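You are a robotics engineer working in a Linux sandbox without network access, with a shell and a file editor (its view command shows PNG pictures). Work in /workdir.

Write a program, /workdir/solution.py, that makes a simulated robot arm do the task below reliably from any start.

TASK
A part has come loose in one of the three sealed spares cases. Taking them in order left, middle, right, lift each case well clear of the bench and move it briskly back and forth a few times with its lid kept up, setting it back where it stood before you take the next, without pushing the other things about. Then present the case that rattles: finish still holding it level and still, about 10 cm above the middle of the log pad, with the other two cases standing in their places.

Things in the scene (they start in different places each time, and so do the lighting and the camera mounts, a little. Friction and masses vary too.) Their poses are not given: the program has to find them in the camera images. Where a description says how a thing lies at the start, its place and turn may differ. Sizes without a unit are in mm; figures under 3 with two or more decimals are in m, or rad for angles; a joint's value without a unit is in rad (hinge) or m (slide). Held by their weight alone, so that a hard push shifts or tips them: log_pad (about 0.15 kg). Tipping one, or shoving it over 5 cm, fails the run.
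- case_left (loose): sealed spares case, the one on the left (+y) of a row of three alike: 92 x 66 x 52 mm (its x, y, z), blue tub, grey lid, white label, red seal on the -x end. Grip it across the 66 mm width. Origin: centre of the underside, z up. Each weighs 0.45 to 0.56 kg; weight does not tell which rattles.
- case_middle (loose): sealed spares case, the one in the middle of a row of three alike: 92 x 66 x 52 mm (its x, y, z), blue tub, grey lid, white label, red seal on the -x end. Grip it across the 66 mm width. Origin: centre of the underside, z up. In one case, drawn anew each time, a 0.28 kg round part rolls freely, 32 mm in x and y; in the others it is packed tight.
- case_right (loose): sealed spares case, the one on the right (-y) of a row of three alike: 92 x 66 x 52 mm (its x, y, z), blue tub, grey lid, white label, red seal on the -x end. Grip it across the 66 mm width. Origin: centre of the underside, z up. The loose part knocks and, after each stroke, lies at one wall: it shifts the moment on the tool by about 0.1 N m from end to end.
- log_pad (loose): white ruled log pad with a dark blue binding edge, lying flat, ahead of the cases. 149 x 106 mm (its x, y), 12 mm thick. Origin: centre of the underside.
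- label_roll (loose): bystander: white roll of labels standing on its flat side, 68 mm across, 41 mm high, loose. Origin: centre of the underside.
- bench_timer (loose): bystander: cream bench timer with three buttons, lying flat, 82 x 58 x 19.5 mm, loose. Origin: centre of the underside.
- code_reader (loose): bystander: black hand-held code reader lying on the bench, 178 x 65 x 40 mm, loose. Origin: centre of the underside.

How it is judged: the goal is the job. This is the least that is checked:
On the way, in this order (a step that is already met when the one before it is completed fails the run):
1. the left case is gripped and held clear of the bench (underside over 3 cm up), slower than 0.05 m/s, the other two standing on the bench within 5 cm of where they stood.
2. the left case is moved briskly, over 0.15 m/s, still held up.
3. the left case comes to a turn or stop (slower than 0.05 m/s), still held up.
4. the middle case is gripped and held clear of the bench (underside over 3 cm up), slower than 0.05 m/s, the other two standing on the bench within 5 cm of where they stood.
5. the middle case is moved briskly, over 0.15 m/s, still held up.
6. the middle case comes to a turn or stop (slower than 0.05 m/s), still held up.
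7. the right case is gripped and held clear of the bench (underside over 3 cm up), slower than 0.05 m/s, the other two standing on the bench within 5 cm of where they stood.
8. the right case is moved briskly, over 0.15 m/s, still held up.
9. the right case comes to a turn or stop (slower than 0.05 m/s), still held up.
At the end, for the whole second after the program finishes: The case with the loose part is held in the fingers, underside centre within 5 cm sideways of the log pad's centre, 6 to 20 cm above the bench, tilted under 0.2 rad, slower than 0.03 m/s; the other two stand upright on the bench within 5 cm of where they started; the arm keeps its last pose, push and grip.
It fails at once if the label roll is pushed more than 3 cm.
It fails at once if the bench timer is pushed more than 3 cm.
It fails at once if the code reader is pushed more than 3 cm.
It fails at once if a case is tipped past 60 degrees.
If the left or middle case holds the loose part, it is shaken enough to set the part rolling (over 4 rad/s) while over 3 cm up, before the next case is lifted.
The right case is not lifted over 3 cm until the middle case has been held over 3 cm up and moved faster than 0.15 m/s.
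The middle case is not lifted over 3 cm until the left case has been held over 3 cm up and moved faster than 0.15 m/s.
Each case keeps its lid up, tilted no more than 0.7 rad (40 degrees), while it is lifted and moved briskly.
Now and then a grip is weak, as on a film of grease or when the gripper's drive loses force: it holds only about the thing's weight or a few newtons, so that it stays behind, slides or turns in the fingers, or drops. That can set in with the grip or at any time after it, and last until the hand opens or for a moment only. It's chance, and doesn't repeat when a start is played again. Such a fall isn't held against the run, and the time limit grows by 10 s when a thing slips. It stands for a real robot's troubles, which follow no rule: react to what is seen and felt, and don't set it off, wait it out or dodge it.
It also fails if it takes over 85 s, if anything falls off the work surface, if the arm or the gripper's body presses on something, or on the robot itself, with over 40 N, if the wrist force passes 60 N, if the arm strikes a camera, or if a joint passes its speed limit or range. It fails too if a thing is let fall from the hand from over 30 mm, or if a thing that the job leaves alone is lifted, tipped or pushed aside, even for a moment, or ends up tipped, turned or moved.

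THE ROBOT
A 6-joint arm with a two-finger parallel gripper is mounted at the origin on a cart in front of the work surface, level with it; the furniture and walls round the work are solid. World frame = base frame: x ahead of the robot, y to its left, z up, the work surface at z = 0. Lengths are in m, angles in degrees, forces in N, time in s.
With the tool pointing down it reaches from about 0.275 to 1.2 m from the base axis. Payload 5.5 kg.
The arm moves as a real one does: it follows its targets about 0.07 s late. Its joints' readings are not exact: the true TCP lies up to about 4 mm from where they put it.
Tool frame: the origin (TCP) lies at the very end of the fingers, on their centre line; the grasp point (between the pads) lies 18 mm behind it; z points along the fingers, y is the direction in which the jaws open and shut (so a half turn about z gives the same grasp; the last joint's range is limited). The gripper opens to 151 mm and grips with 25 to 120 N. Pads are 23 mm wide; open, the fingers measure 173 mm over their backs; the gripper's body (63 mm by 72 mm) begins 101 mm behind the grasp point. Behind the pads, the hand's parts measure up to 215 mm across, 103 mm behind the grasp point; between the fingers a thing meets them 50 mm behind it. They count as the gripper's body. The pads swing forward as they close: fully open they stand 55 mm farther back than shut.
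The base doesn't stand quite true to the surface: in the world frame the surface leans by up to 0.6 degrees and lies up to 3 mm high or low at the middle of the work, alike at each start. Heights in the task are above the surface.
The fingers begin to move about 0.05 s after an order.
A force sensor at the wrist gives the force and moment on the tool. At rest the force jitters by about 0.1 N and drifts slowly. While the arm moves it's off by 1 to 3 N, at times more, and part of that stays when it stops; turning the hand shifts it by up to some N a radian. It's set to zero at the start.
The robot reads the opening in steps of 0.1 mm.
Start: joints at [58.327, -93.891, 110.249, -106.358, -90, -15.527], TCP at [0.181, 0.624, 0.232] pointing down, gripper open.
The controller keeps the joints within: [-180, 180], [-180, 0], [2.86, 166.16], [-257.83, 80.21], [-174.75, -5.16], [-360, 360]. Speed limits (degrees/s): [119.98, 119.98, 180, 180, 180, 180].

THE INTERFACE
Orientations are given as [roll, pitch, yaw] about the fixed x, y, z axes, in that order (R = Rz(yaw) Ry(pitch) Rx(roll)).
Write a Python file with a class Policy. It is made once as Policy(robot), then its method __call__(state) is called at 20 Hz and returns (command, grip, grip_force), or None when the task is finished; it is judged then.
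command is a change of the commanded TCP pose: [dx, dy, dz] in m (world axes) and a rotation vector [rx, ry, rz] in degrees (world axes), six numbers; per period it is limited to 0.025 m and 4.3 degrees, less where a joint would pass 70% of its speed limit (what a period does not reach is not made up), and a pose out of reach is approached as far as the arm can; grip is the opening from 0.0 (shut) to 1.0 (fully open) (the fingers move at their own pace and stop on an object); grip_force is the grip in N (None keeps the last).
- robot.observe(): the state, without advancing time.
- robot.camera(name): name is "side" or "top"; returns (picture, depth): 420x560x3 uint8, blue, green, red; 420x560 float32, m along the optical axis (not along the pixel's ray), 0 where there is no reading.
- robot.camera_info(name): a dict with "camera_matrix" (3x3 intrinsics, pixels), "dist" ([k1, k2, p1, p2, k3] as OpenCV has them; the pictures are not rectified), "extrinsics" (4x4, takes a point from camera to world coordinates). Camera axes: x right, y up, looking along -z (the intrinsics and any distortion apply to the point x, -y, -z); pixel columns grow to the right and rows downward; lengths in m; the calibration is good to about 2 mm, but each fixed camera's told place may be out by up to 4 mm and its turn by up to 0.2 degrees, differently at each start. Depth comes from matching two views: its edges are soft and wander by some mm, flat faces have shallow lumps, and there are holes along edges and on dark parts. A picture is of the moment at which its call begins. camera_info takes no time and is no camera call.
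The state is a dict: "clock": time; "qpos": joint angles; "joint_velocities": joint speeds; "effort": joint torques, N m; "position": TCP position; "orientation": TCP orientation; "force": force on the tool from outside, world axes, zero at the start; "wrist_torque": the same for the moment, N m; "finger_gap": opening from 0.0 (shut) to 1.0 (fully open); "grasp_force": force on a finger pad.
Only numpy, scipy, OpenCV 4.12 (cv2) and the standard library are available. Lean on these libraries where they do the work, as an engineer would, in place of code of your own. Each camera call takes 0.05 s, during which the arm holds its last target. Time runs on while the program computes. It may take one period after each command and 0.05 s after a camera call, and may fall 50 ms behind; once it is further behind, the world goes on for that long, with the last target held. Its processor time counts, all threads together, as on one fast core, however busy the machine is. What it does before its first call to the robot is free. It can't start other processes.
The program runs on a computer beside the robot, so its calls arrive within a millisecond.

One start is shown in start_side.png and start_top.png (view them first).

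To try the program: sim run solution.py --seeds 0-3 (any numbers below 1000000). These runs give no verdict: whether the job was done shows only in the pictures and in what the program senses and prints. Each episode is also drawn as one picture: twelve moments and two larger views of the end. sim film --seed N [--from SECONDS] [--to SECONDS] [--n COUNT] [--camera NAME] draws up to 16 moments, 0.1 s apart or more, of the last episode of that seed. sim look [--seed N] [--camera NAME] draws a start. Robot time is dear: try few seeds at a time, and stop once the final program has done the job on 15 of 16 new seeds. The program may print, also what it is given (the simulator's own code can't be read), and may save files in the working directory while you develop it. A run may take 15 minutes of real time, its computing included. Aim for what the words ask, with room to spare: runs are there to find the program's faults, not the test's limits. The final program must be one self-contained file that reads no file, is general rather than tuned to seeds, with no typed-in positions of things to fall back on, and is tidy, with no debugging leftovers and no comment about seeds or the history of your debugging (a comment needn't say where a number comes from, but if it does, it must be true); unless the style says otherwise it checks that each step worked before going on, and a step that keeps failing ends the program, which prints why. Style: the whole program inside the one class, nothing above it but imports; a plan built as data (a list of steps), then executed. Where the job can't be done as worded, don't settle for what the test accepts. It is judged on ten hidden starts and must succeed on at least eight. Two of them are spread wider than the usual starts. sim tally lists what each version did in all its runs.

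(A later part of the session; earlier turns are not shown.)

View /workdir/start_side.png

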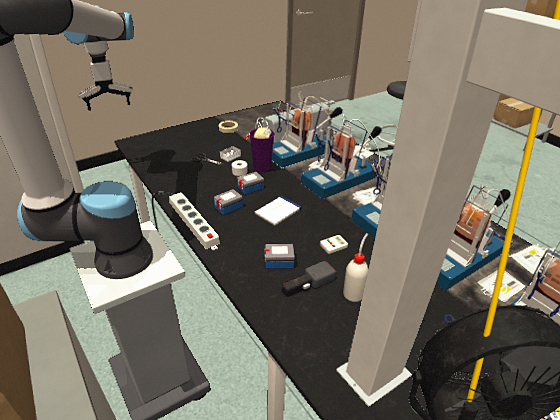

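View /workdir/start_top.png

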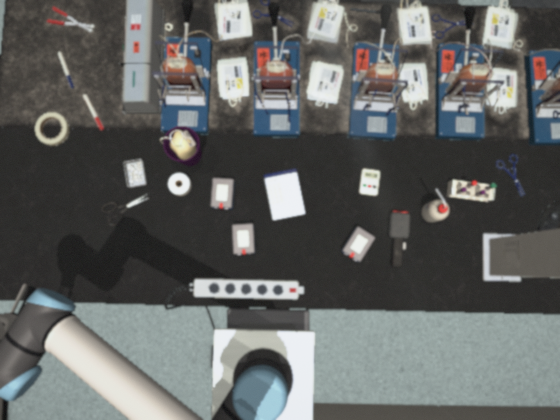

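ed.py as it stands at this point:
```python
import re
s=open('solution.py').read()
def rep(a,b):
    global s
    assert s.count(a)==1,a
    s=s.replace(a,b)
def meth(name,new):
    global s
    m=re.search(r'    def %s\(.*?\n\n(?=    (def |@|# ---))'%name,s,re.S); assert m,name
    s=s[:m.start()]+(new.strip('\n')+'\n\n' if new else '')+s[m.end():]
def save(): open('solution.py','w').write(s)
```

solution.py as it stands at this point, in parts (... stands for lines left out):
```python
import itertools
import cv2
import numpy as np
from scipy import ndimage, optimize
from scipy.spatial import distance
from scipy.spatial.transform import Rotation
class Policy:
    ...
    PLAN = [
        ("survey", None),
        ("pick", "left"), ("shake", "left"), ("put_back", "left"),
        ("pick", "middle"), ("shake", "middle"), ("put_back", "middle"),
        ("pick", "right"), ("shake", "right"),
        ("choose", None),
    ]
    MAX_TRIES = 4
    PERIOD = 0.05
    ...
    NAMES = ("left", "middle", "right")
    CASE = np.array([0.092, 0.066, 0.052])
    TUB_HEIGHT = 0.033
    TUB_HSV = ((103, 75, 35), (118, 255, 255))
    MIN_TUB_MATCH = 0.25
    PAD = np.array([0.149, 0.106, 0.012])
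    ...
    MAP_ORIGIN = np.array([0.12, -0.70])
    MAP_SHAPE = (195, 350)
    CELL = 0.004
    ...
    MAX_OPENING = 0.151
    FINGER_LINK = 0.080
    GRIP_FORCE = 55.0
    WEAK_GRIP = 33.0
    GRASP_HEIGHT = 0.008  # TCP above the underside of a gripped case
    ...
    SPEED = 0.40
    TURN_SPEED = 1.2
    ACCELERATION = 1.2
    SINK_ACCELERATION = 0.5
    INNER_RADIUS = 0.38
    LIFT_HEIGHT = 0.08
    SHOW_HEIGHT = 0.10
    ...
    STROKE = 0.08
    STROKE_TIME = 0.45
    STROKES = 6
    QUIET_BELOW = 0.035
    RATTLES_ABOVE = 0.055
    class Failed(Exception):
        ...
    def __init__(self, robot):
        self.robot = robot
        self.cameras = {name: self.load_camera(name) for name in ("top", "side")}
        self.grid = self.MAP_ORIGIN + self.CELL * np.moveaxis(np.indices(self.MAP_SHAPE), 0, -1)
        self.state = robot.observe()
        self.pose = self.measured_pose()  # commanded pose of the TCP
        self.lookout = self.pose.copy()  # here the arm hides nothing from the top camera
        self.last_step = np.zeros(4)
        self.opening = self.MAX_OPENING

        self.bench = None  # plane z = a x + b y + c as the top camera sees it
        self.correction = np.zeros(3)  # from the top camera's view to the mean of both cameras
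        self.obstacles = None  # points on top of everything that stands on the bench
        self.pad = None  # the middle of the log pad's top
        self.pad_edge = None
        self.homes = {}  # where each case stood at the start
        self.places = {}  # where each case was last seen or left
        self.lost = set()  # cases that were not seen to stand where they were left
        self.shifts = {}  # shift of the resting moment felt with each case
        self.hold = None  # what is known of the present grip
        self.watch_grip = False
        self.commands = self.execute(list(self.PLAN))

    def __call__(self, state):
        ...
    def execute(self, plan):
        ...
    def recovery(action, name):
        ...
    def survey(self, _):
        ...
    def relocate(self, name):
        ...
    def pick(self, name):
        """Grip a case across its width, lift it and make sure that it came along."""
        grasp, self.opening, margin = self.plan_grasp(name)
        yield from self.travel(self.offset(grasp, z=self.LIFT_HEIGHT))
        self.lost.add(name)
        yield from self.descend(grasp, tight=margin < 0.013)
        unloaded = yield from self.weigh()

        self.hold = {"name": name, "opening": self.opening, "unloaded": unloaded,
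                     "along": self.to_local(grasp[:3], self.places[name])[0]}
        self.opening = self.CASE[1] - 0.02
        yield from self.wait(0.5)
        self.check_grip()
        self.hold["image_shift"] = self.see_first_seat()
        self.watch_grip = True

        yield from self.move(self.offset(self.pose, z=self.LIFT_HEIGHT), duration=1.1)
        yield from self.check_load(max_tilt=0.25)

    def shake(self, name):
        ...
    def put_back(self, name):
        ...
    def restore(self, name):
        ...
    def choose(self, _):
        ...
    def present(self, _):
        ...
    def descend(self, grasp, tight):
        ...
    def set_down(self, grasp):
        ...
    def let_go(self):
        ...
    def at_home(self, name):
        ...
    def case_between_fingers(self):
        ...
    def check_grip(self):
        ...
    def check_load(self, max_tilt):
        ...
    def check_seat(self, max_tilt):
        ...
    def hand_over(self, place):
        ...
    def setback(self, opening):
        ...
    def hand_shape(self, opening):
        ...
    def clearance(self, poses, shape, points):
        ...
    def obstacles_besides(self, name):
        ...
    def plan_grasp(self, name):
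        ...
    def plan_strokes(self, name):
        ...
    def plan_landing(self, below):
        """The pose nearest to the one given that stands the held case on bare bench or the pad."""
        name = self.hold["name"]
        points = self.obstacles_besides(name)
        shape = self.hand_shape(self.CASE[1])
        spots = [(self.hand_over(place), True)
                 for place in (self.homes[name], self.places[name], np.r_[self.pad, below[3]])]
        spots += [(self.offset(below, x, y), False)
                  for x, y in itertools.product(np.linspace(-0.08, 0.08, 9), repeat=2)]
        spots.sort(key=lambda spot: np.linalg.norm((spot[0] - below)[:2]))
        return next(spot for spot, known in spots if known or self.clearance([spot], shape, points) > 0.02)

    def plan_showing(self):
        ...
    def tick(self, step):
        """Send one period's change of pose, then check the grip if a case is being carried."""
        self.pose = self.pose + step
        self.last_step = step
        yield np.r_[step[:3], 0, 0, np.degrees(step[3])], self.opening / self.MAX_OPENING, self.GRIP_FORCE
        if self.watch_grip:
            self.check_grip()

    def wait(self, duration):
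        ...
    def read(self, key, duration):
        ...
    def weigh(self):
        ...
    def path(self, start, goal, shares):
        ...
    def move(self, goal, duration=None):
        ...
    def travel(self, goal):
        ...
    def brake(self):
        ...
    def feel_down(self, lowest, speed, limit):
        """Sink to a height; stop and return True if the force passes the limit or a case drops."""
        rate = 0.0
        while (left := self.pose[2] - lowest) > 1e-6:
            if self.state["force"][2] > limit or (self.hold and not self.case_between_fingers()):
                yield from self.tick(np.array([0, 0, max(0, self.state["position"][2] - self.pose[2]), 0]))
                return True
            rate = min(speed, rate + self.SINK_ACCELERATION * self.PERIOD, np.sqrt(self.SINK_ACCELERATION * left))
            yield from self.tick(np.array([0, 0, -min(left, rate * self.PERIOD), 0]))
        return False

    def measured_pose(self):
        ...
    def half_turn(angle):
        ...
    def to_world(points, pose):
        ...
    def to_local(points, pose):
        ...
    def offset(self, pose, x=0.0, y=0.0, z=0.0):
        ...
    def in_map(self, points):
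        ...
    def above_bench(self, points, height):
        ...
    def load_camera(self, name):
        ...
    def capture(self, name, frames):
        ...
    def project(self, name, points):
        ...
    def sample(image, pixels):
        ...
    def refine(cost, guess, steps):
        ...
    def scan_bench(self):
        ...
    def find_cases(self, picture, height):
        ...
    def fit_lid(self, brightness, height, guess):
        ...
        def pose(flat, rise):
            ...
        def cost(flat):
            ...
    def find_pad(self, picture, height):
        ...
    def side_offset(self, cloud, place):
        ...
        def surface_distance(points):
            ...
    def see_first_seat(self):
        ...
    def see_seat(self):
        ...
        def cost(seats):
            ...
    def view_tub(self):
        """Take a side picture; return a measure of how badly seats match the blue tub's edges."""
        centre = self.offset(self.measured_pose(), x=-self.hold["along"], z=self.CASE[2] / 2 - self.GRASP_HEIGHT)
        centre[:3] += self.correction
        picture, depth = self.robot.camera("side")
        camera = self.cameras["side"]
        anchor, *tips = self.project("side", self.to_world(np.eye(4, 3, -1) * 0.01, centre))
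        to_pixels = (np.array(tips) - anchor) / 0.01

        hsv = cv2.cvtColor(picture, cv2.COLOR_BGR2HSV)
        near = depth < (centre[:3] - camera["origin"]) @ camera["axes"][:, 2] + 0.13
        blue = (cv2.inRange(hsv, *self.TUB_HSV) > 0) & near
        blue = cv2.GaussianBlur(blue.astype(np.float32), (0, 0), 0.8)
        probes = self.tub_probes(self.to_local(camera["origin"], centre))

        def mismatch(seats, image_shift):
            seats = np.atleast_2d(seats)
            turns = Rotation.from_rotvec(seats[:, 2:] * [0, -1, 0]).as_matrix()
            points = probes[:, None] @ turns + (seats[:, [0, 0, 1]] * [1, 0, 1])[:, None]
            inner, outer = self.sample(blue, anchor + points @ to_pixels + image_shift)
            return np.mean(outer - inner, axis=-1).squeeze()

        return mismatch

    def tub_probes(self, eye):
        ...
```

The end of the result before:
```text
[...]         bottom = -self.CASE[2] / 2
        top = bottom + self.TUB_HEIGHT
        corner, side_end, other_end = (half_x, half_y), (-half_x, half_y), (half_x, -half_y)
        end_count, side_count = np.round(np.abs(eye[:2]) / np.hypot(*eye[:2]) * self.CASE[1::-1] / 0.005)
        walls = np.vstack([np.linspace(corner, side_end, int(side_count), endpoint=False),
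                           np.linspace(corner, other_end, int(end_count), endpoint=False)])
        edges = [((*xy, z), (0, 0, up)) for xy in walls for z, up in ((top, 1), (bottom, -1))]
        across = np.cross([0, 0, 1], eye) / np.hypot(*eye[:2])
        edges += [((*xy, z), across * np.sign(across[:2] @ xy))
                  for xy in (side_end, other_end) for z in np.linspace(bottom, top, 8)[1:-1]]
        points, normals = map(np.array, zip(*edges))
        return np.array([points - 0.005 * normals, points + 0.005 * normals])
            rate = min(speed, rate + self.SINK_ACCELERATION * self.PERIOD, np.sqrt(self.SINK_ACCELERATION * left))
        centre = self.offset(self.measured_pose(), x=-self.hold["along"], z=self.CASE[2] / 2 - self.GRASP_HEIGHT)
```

```bash
cd /workdir; python3 - <<'E'
from ed import *
rep("""        self.check_grip()
        self.hold["image_shift"] = self.see_first_seat()
""","""        self.hold["image_shift"] = self.see_first_seat()
        self.check_grip()
""")
rep("""        name = self.hold["name"]
        points = self.obstacles_besides(name)
        shape = self.hand_shape(self.CASE[1])
        spots = [(self.hand_over(place), True)
                 for place in (self.homes[name], self.places[name], np.r_[self.pad, below[3]])]
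""","""        name = self.hold["name"]
        gripped_at = self.hand_over(self.places[name])[2]
        if self.pose[2] < gripped_at + self.CASE[2]:  # still too low to move sideways
            return np.r_[below[:2], gripped_at, below[3]]
        points = self.obstacles_besides(name)
        shape = self.hand_shape(self.CASE[1])
        spots = [(self.hand_over(place), True) for place in (self.homes[name], np.r_[self.pad, below[3]])]
""")
rep("""self.PERIOD, np.sqrt(self.SINK_ACCELERATION * left))""","""self.PERIOD,
                       np.sqrt(self.SINK_ACCELERATION * left))""")
rep("""x=-self.hold["along"], z=self.CASE[2] / 2""","""x=-self.hold["along"],
                             z=self.CASE[2] / 2""")
rep("# here the arm hides nothing from the top camera","# here the arm is out of the top camera's way")
save()
E
sim run solution.py --seeds 100-107
```

```text
seed 100: ran (60.7 s, 0.3 s of it while the program computed)
  peaks (forces smoothed over 0.04 s; joint_speed as a share of its limit): {'wrist_N': 13.66, 'joint_speed': 0.44}
  printed:
    7.5 s: shake (left) failed: the grip is down to 26.5 N
    The left case shifts the moment by 0.101 N m.
    The middle case shifts the moment by 0.013 N m.
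    The right case shifts the moment by 0.015 N m.
    The left case rattles.
    Done: holding the case that rattles over the log pad.
seed 101: ran (51.74 s, 0.19 s of it while the program computed)
  peaks (forces smoothed over 0.04 s; joint_speed as a share of its limit): {'wrist_N': 13.92, 'joint_speed': 0.35}
  printed:
    The left case shifts the moment by 0.008 N m.
    The middle case shifts the moment by 0.091 N m.
    The right case shifts the moment by 0.010 N m.
    The middle case rattles.
    Done: holding the case that rattles over the log pad.
seed 102: ran (44.1 s, 0.2 s of it while the program computed)
  peaks (forces smoothed over 0.04 s; joint_speed as a share of its limit): {'wrist_N': 12.8, 'joint_speed': 0.54}
  printed:
    The left case shifts the moment by 0.002 N m.
    The middle case shifts the moment by 0.000 N m.
    The right case shifts the moment by 0.102 N m.
    The right case rattles.
    Done: holding the case that rattles over the log pad.
seed 103: ran (49.63 s, 0.23 s of it while the program computed)
  peaks (forces smoothed over 0.04 s; joint_speed as a share of its limit): {'wrist_N': 17.17, 'joint_speed': 0.35}
  printed:
    The left case shifts the moment by 0.021 N m.
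    The middle case shifts the moment by 0.111 N m.
    The right case shifts the moment by 0.021 N m.
    The middle case rattles.
    Done: holding the case that rattles over the log pad.
seed 104: ran (48.48 s, 0.33 s of it while the program computed)
  peaks (forces smoothed over 0.04 s; joint_speed as a share of its limit): {'wrist_N': 13.43, 'joint_speed': 0.46}
  printed:
    4.6 s: pick (left) failed: the grip is down to 9.8 N
    The left case shifts the moment by 0.006 N m.
    The middle case shifts the moment by 0.003 N m.
    The right case shifts the moment by 0.103 N m.
    The right case rattles.
    Done: holding the case that rattles over the log pad.
seed 105: ran (52.32 s, 0.17 s of it while the program computed)
  peaks (forces smoothed over 0.04 s; joint_speed as a share of its limit): {'wrist_N': 12.83, 'joint_speed': 0.43}
  printed:
    The left case shifts the moment by 0.099 N m.
    The middle case shifts the moment by 0.002 N m.
    The right case shifts the moment by 0.004 N m.
    The left case rattles.
    Done: holding the case that rattles over the log pad.
seed 106: ran (44.19 s, 0.24 s of it while the program computed)
  peaks (forces smoothed over 0.04 s; joint_speed as a share of its limit): {'wrist_N': 12.15, 'joint_speed': 0.38}
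  printed:
    The left case shifts the moment by 0.020 N m.
    The middle case shifts the moment by 0.017 N m.
    The right case shifts the moment by 0.101 N m.
    The right case rattles.
    Done: holding the case that rattles over the log pad.
seed 107: ran (44.33 s, 0.28 s of it while the program computed)
  peaks (forces smoothed over 0.04 s; joint_speed as a share of its limit): {'wrist_N': 13.04, 'joint_speed': 0.58}
  printed:
    The left case shifts the moment by 0.006 N m.
    The middle case shifts the moment by 0.014 N m.
    The right case shifts the moment by 0.089 N m.
    The right case rattles.
    Done: holding the case that rattles over the log pad.
seed 100 drawn, picture: /workdir/pics/film_49_100.png
seed 101 drawn, picture: /workdir/pics/film_49_101.png
seed 102 drawn, picture: /workdir/pics/film_49_102.png
seed 103 drawn, picture: /workdir/pics/film_49_103.png
seed 104 drawn, picture: /workdir/pics/film_49_104.png
seed 105 drawn, picture: /workdir/pics/film_49_105.png
seed 106 drawn, picture: /workdir/pics/film_49_106.png
seed 107 drawn, picture: /workdir/pics/film_49_107.png
8 run
```

```bash
cd /workdir; sim run solution.py --seeds 108-115; for s in $(seq 100 115); do sim look --seed $s --camera top; done > looks.txt; cat looks.txt | head -3; python3 -c "
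import cv2;print(cv2.imread(open('looks.txt').read().split()[1]).shape)"
```

```text
seed 108: ran (52.96 s, 0.31 s of it while the program computed)
  peaks (forces smoothed over 0.04 s; joint_speed as a share of its limit): {'wrist_N': 13.08, 'joint_speed': 0.38}
  printed:
    The left case shifts the moment by 0.112 N m.
    The middle case shifts the moment by 0.016 N m.
    The right case shifts the moment by 0.015 N m.
    The left case rattles.
    Done: holding the case that rattles over the log pad.
seed 109: ran (48.36 s, 0.36 s of it while the program computed)
  peaks (forces smoothed over 0.04 s; joint_speed as a share of its limit): {'wrist_N': 13.14, 'joint_speed': 0.51}
  printed:
    The left case shifts the moment by 0.003 N m.
    The middle case shifts the moment by 0.013 N m.
    The right case shifts the moment by 0.103 N m.
    The right case rattles.
    Done: holding the case that rattles over the log pad.
seed 110: ran (43.12 s, 0.32 s of it while the program computed)
  peaks (forces smoothed over 0.04 s; joint_speed as a share of its limit): {'wrist_N': 15.23, 'joint_speed': 0.51}
  printed:
    The left case shifts the moment by 0.001 N m.
    The middle case shifts the moment by 0.001 N m.
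    The right case shifts the moment by 0.096 N m.
    The right case rattles.
    Done: holding the case that rattles over the log pad.
seed 111: ran (54.66 s, 0.36 s of it while the program computed)
  peaks (forces smoothed over 0.04 s; joint_speed as a share of its limit): {'wrist_N': 16.56, 'joint_speed': 0.43}
  printed:
    The left case shifts the moment by 0.014 N m.
    19.1 s: pick (middle) failed: the grip is down to 24.1 N
    The middle case shifts the moment by 0.105 N m.
    The right case shifts the moment by 0.002 N m.
    The middle case rattles.
    Done: holding the case that rattles over the log pad.
seed 112: ran (51.08 s, 0.23 s of it while the program computed)
  peaks (forces smoothed over 0.04 s; joint_speed as a share of its limit): {'wrist_N': 15.49, 'joint_speed': 0.53}
  printed:
    The left case shifts the moment by 0.008 N m.
    The middle case shifts the moment by 0.100 N m.
    The right case shifts the moment by 0.009 N m.
    The middle case rattles.
    Done: holding the case that rattles over the log pad.
seed 113: ran (58.65 s, 0.15 s of it while the program computed)
  peaks (forces smoothed over 0.04 s; joint_speed as a share of its limit): {'wrist_N': 14.09, 'joint_speed': 0.51}
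  printed:
    4.6 s: pick (left) failed: the grip is down to 13.5 N
    The left case shifts the moment by 0.097 N m.
    The middle case shifts the moment by 0.007 N m.
    The right case shifts the moment by 0.002 N m.
    The left case rattles.
    Done: holding the case that rattles over the log pad.
seed 114: ran (44.32 s, 0.27 s of it while the program computed)
  peaks (forces smoothed over 0.04 s; joint_speed as a share of its limit): {'wrist_N': 11.71, 'joint_speed': 0.66}
  printed:
    The left case shifts the moment by 0.002 N m.
    The middle case shifts the moment by 0.005 N m.
    The right case shifts the moment by 0.092 N m.
    The right case rattles.
    Done: holding the case that rattles over the log pad.
seed 115: ran (44.01 s, 0.21 s of it while the program computed)
  peaks (forces smoothed over 0.04 s; joint_speed as a share of its limit): {'wrist_N': 14.19, 'joint_speed': 0.49}
  printed:
    The left case shifts the moment by 0.013 N m.
    The middle case shifts the moment by 0.015 N m.
    The right case shifts the moment by 0.102 N m.
    The right case rattles.
    Done: holding the case that rattles over the log pad.
seed 108 drawn, picture: /workdir/pics/film_57_108.png
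seed 109 drawn, picture: /workdir/pics/film_57_109.png
seed 110 drawn, picture: /workdir/pics/film_57_110.png
seed 111 drawn, picture: /workdir/pics/film_57_111.png
seed 112 drawn, picture: /workdir/pics/film_57_112.png
seed 113 drawn, picture: /workdir/pics/film_57_113.png
seed 114 drawn, picture: /workdir/pics/film_57_114.png
seed 115 drawn, picture: /workdir/pics/film_57_115.png
8 run
picture: /workdir/pics/look_2.png
picture: /workdir/pics/look_3.png
picture: /workdir/pics/look_4.png
(420, 560, 3)
```

```bash
cd /workdir; cat > t9.py <<'E'
import cv2,glob,numpy as np
L=[l.split()[1] for l in open('looks.txt')]; A=[];B=[]
for s,l in zip(range(100,116),L):
    f=cv2.imread(glob.glob('pics/film_*_%d.png'%s)[0])
    a=cv2.resize(f[675+110:675+320,600+150:600+410],None,fx=1.8,fy=1.8,interpolation=cv2.INTER_CUBIC); a=cv2.convertScaleAbs(a,alpha=1.5)
    e=cv2.resize(f[675:,:600],(560,420),interpolation=cv2.INTER_AREA); st=cv2.imread(l)
    b=np.vstack([st[130:310,110:450],cv2.convertScaleAbs(e,alpha=1.3)[125:305,105:445]]); b=cv2.resize(b,None,fx=1.25,fy=1.25)
    for im in(a,b): cv2.putText(im,str(s),(4,16),0,.6,(0,255,255),2); im[-2:]=255; im[:,-2:]=255
    A.append(a);B.append(b)
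m=lambda ims:np.vstack([np.hstack(ims[i:i+4]) for i in range(0,16,4)])
cv2.imwrite('pics/ends.png',m(A));cv2.imwrite('pics/ba.png',m(B))
E
python3 t9.py; sim tally
```

View /workdir/pics/ends.png

View /workdir/pics/ba.png

```text
version 1, dump.py: 2 runs, on seeds 0-1; peak wrist force 0 N, highest fall 0 mm, largest shift of a thing to be left alone 0 mm
version 2, dump.py: 14 runs, on seeds 2-15; peak wrist force 0 N, highest fall 0 mm, largest shift of a thing to be left alone 0 mm
version 3, exp1.py: 2 runs, on seeds 0-1; peak wrist force 19 N, highest fall 1 mm, largest shift of a thing to be left alone 6 mm
version 4, dbg.py: 3 runs, on seeds 8-10; peak wrist force 20 N, highest fall 3 mm, largest shift of a thing to be left alone 5 mm
version 5, dbg.py: 8 runs, on seeds 14-21; peak wrist force 19 N, highest fall 3 mm, largest shift of a thing to be left alone 14 mm
version 6, dbg.py: 8 runs, on seeds 20,22-28; peak wrist force 17 N, highest fall 1 mm, largest shift of a thing to be left alone 5 mm
version 7, fa.py: 1 runs, on seeds 26; peak wrist force 22 N, highest fall 73 mm, largest shift of a thing to be left alone 3 mm
version 8, fb.py: 1 runs, on seeds 26; peak wrist force 25 N, highest fall 1 mm, largest shift of a thing to be left alone 3 mm
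version 9, f21.py: 1 runs, on seeds 26; peak wrist force 12 N, highest fall 82 mm, largest shift of a thing to be left alone 3 mm
version 10, f14.py: 1 runs, on seeds 26; peak wrist force 12 N, highest fall 78 mm, largest shift of a thing to be left alone 3 mm
version 11, solution.py as it stands: 16 runs, on seeds 100-115; peak wrist force 17 N, highest fall 1 mm, largest shift of a thing to be left alone 6 mm
```

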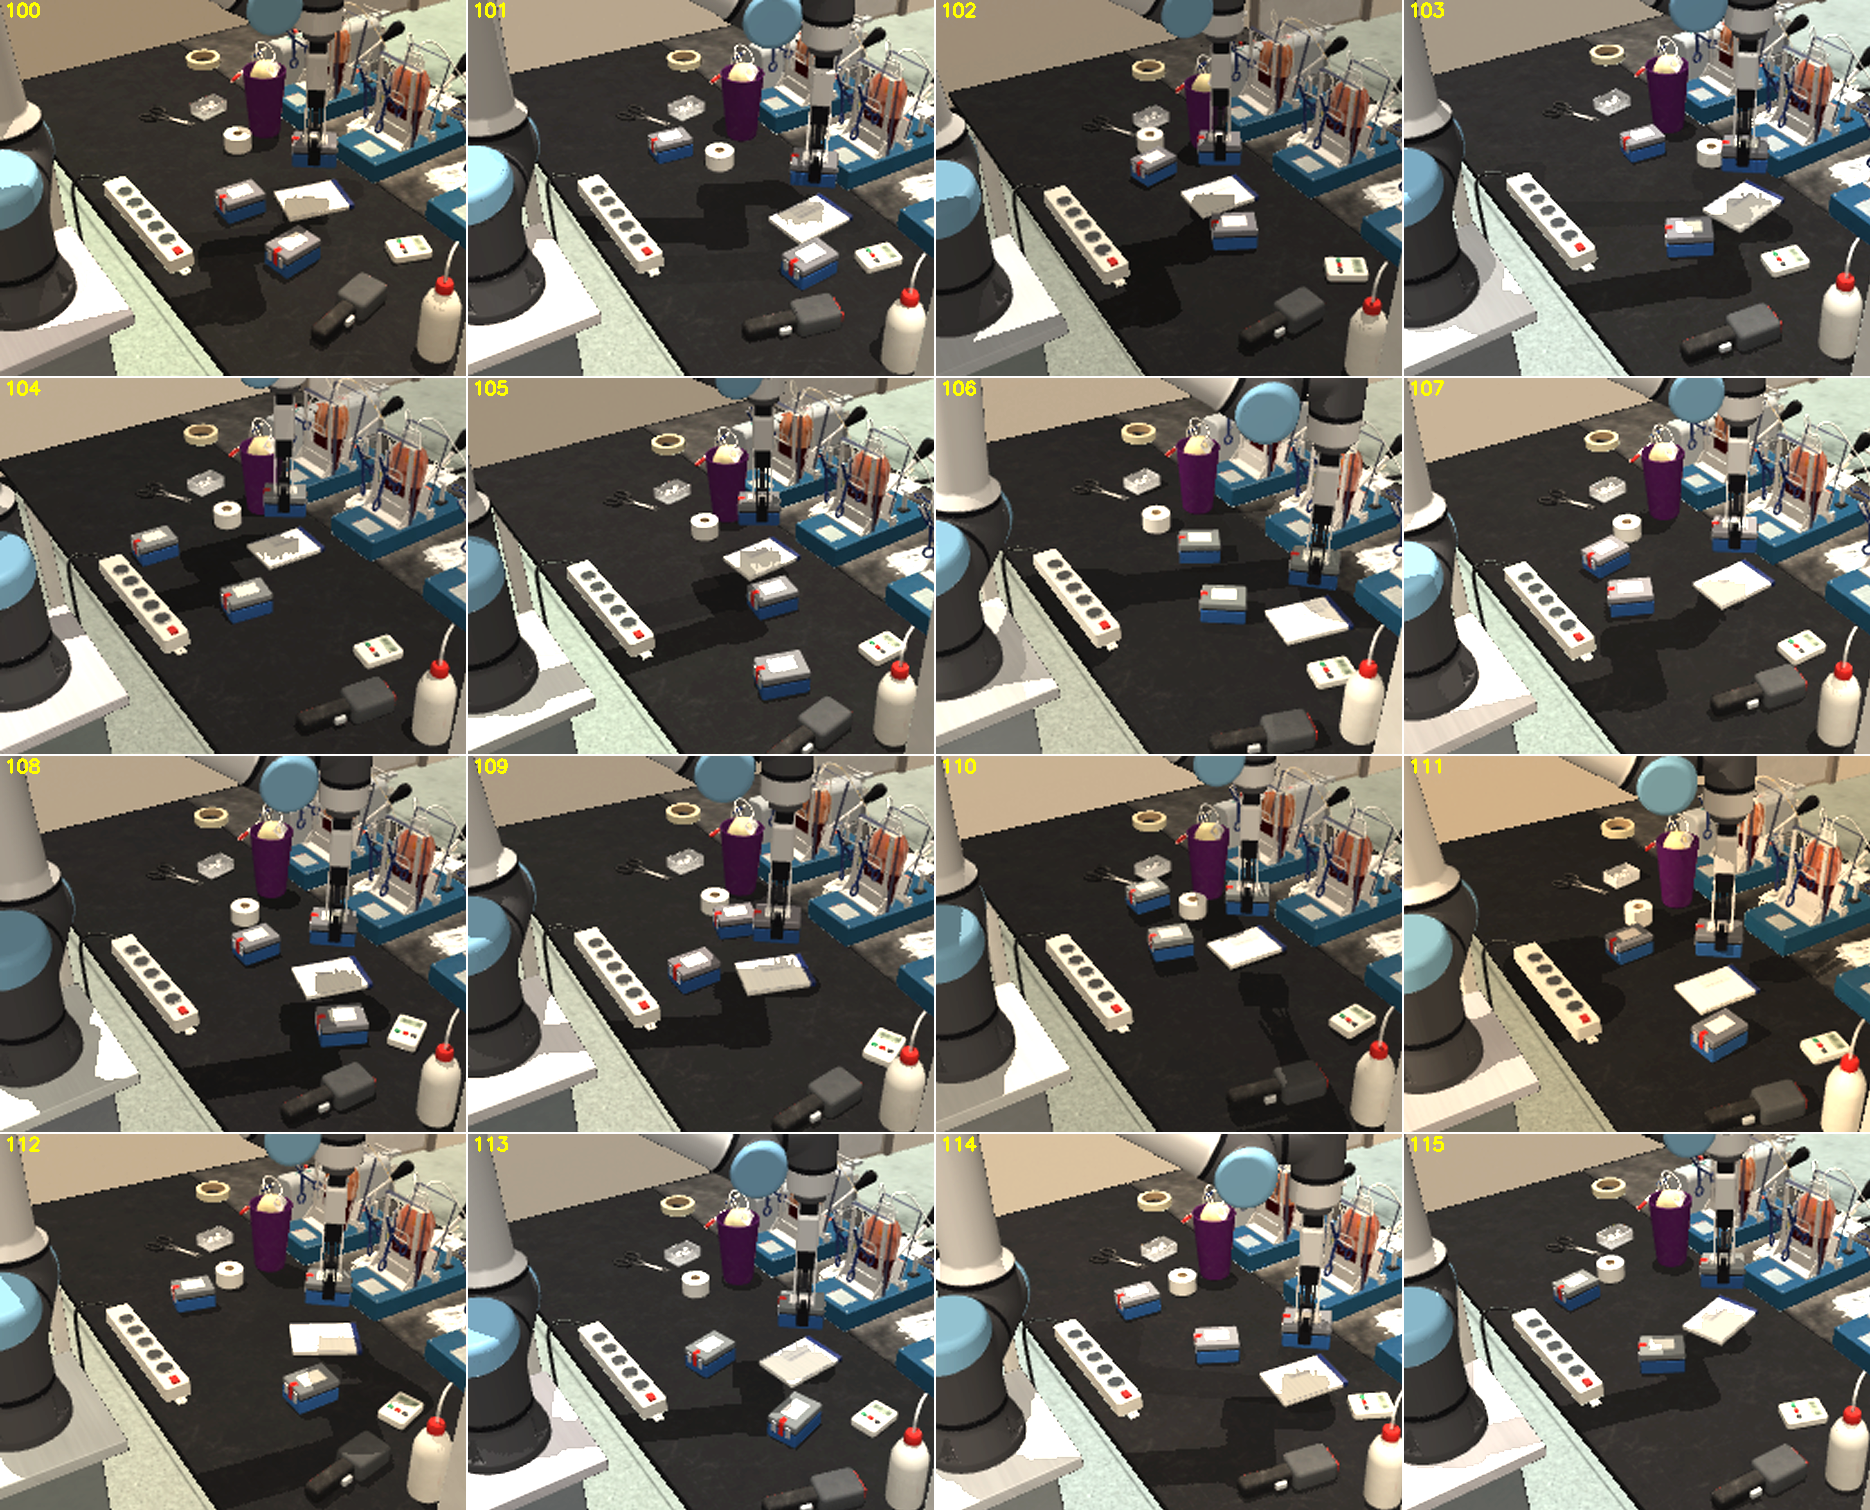

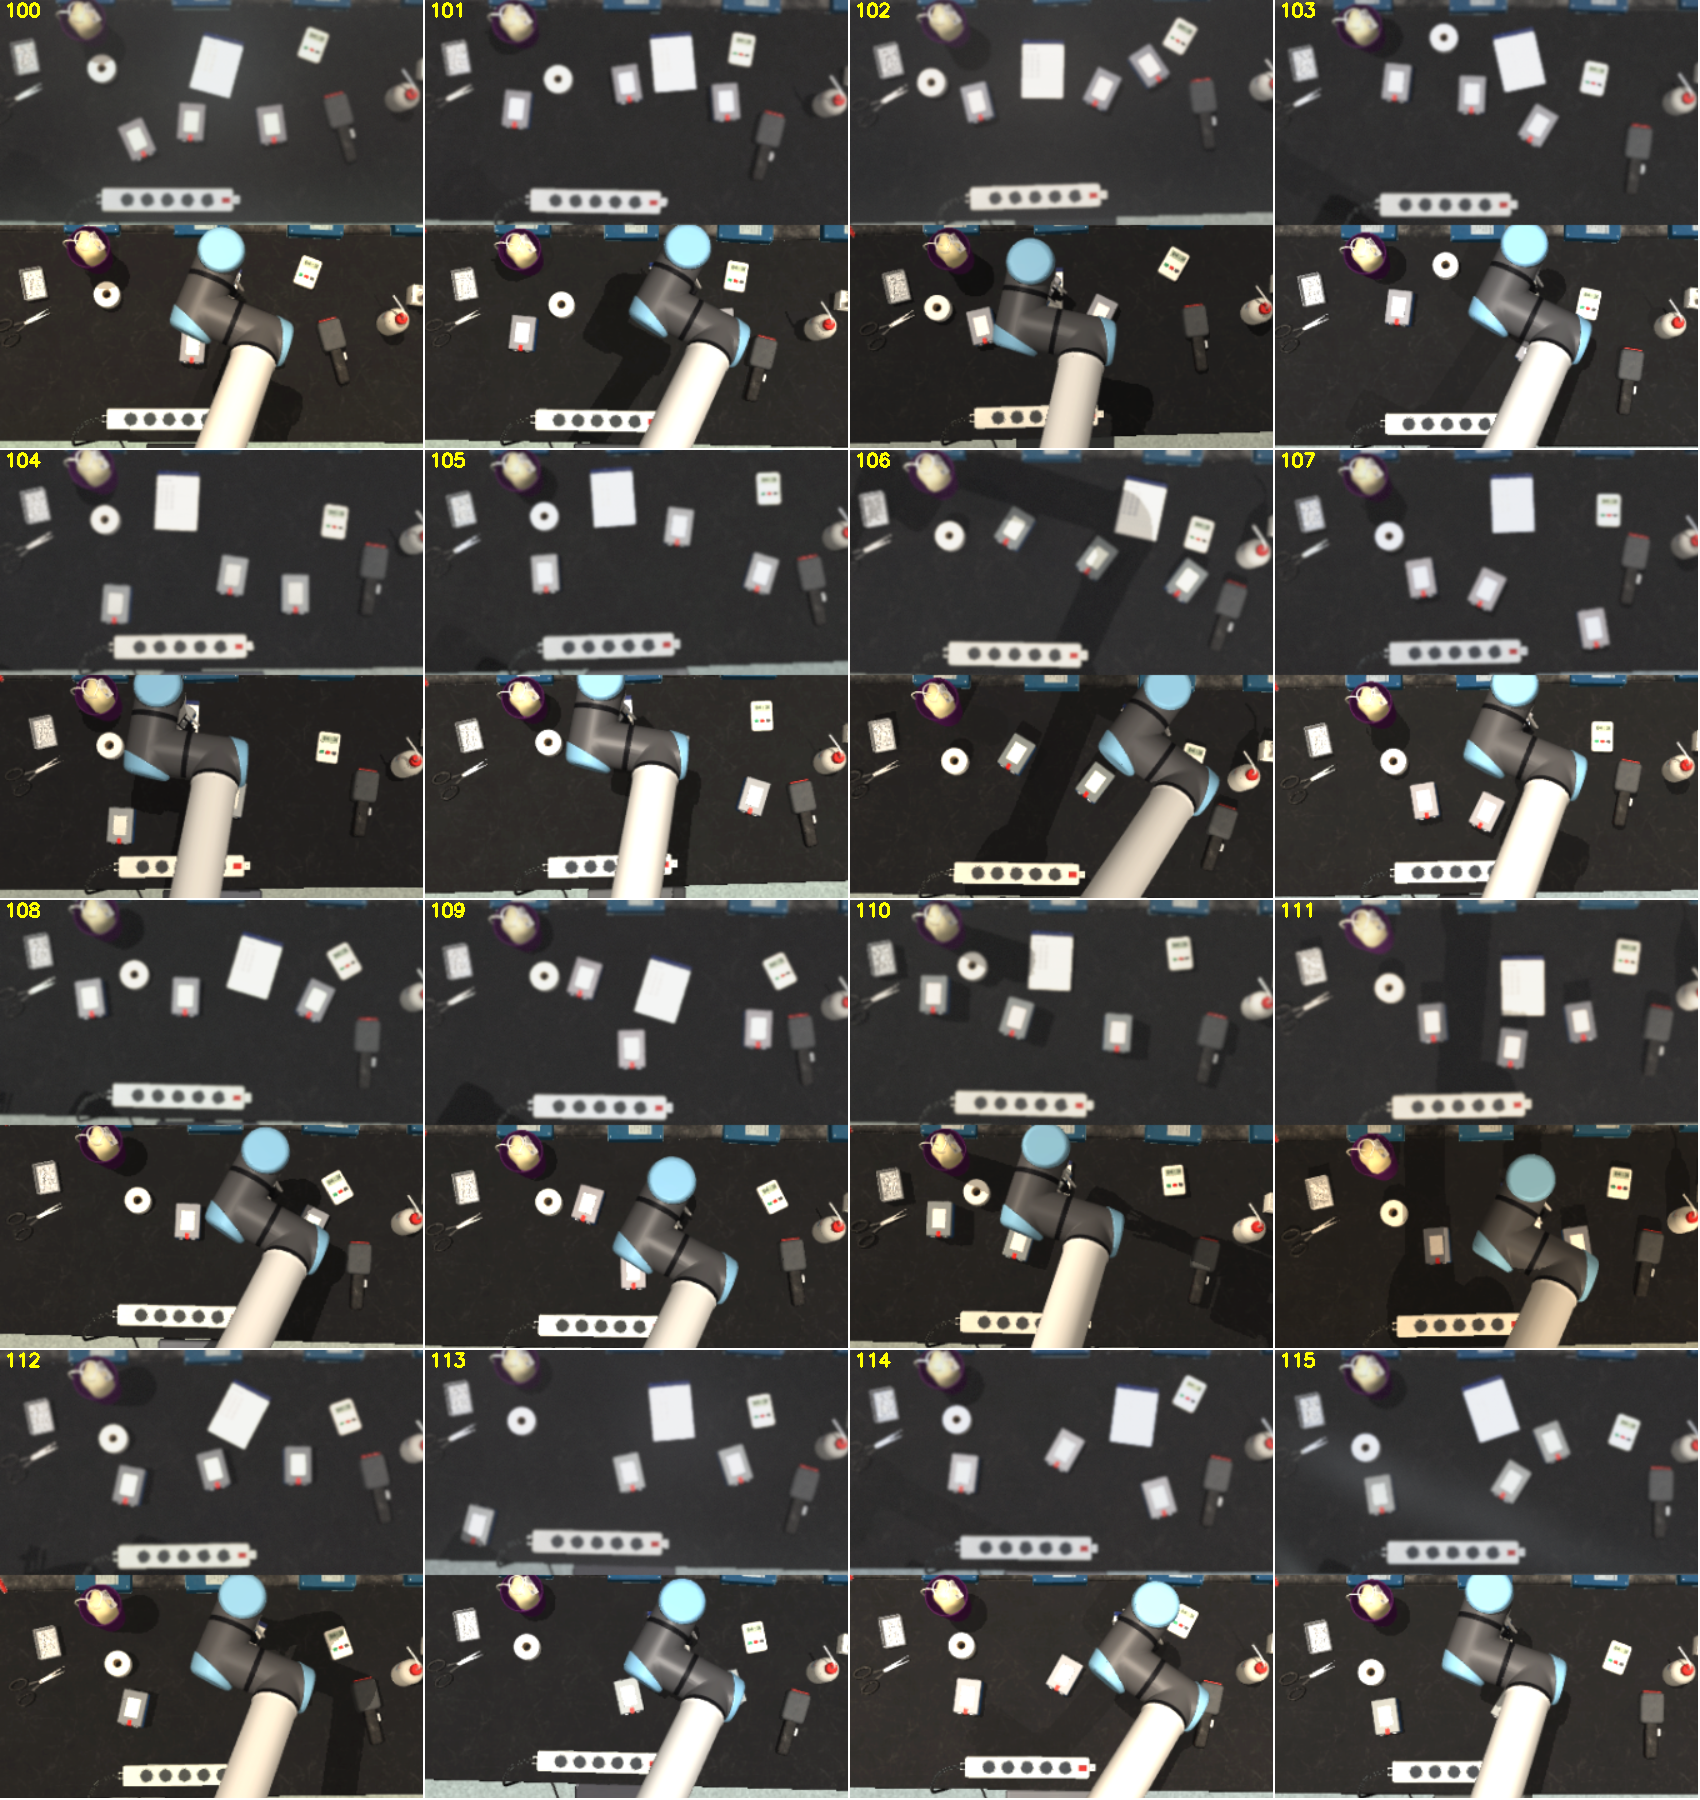

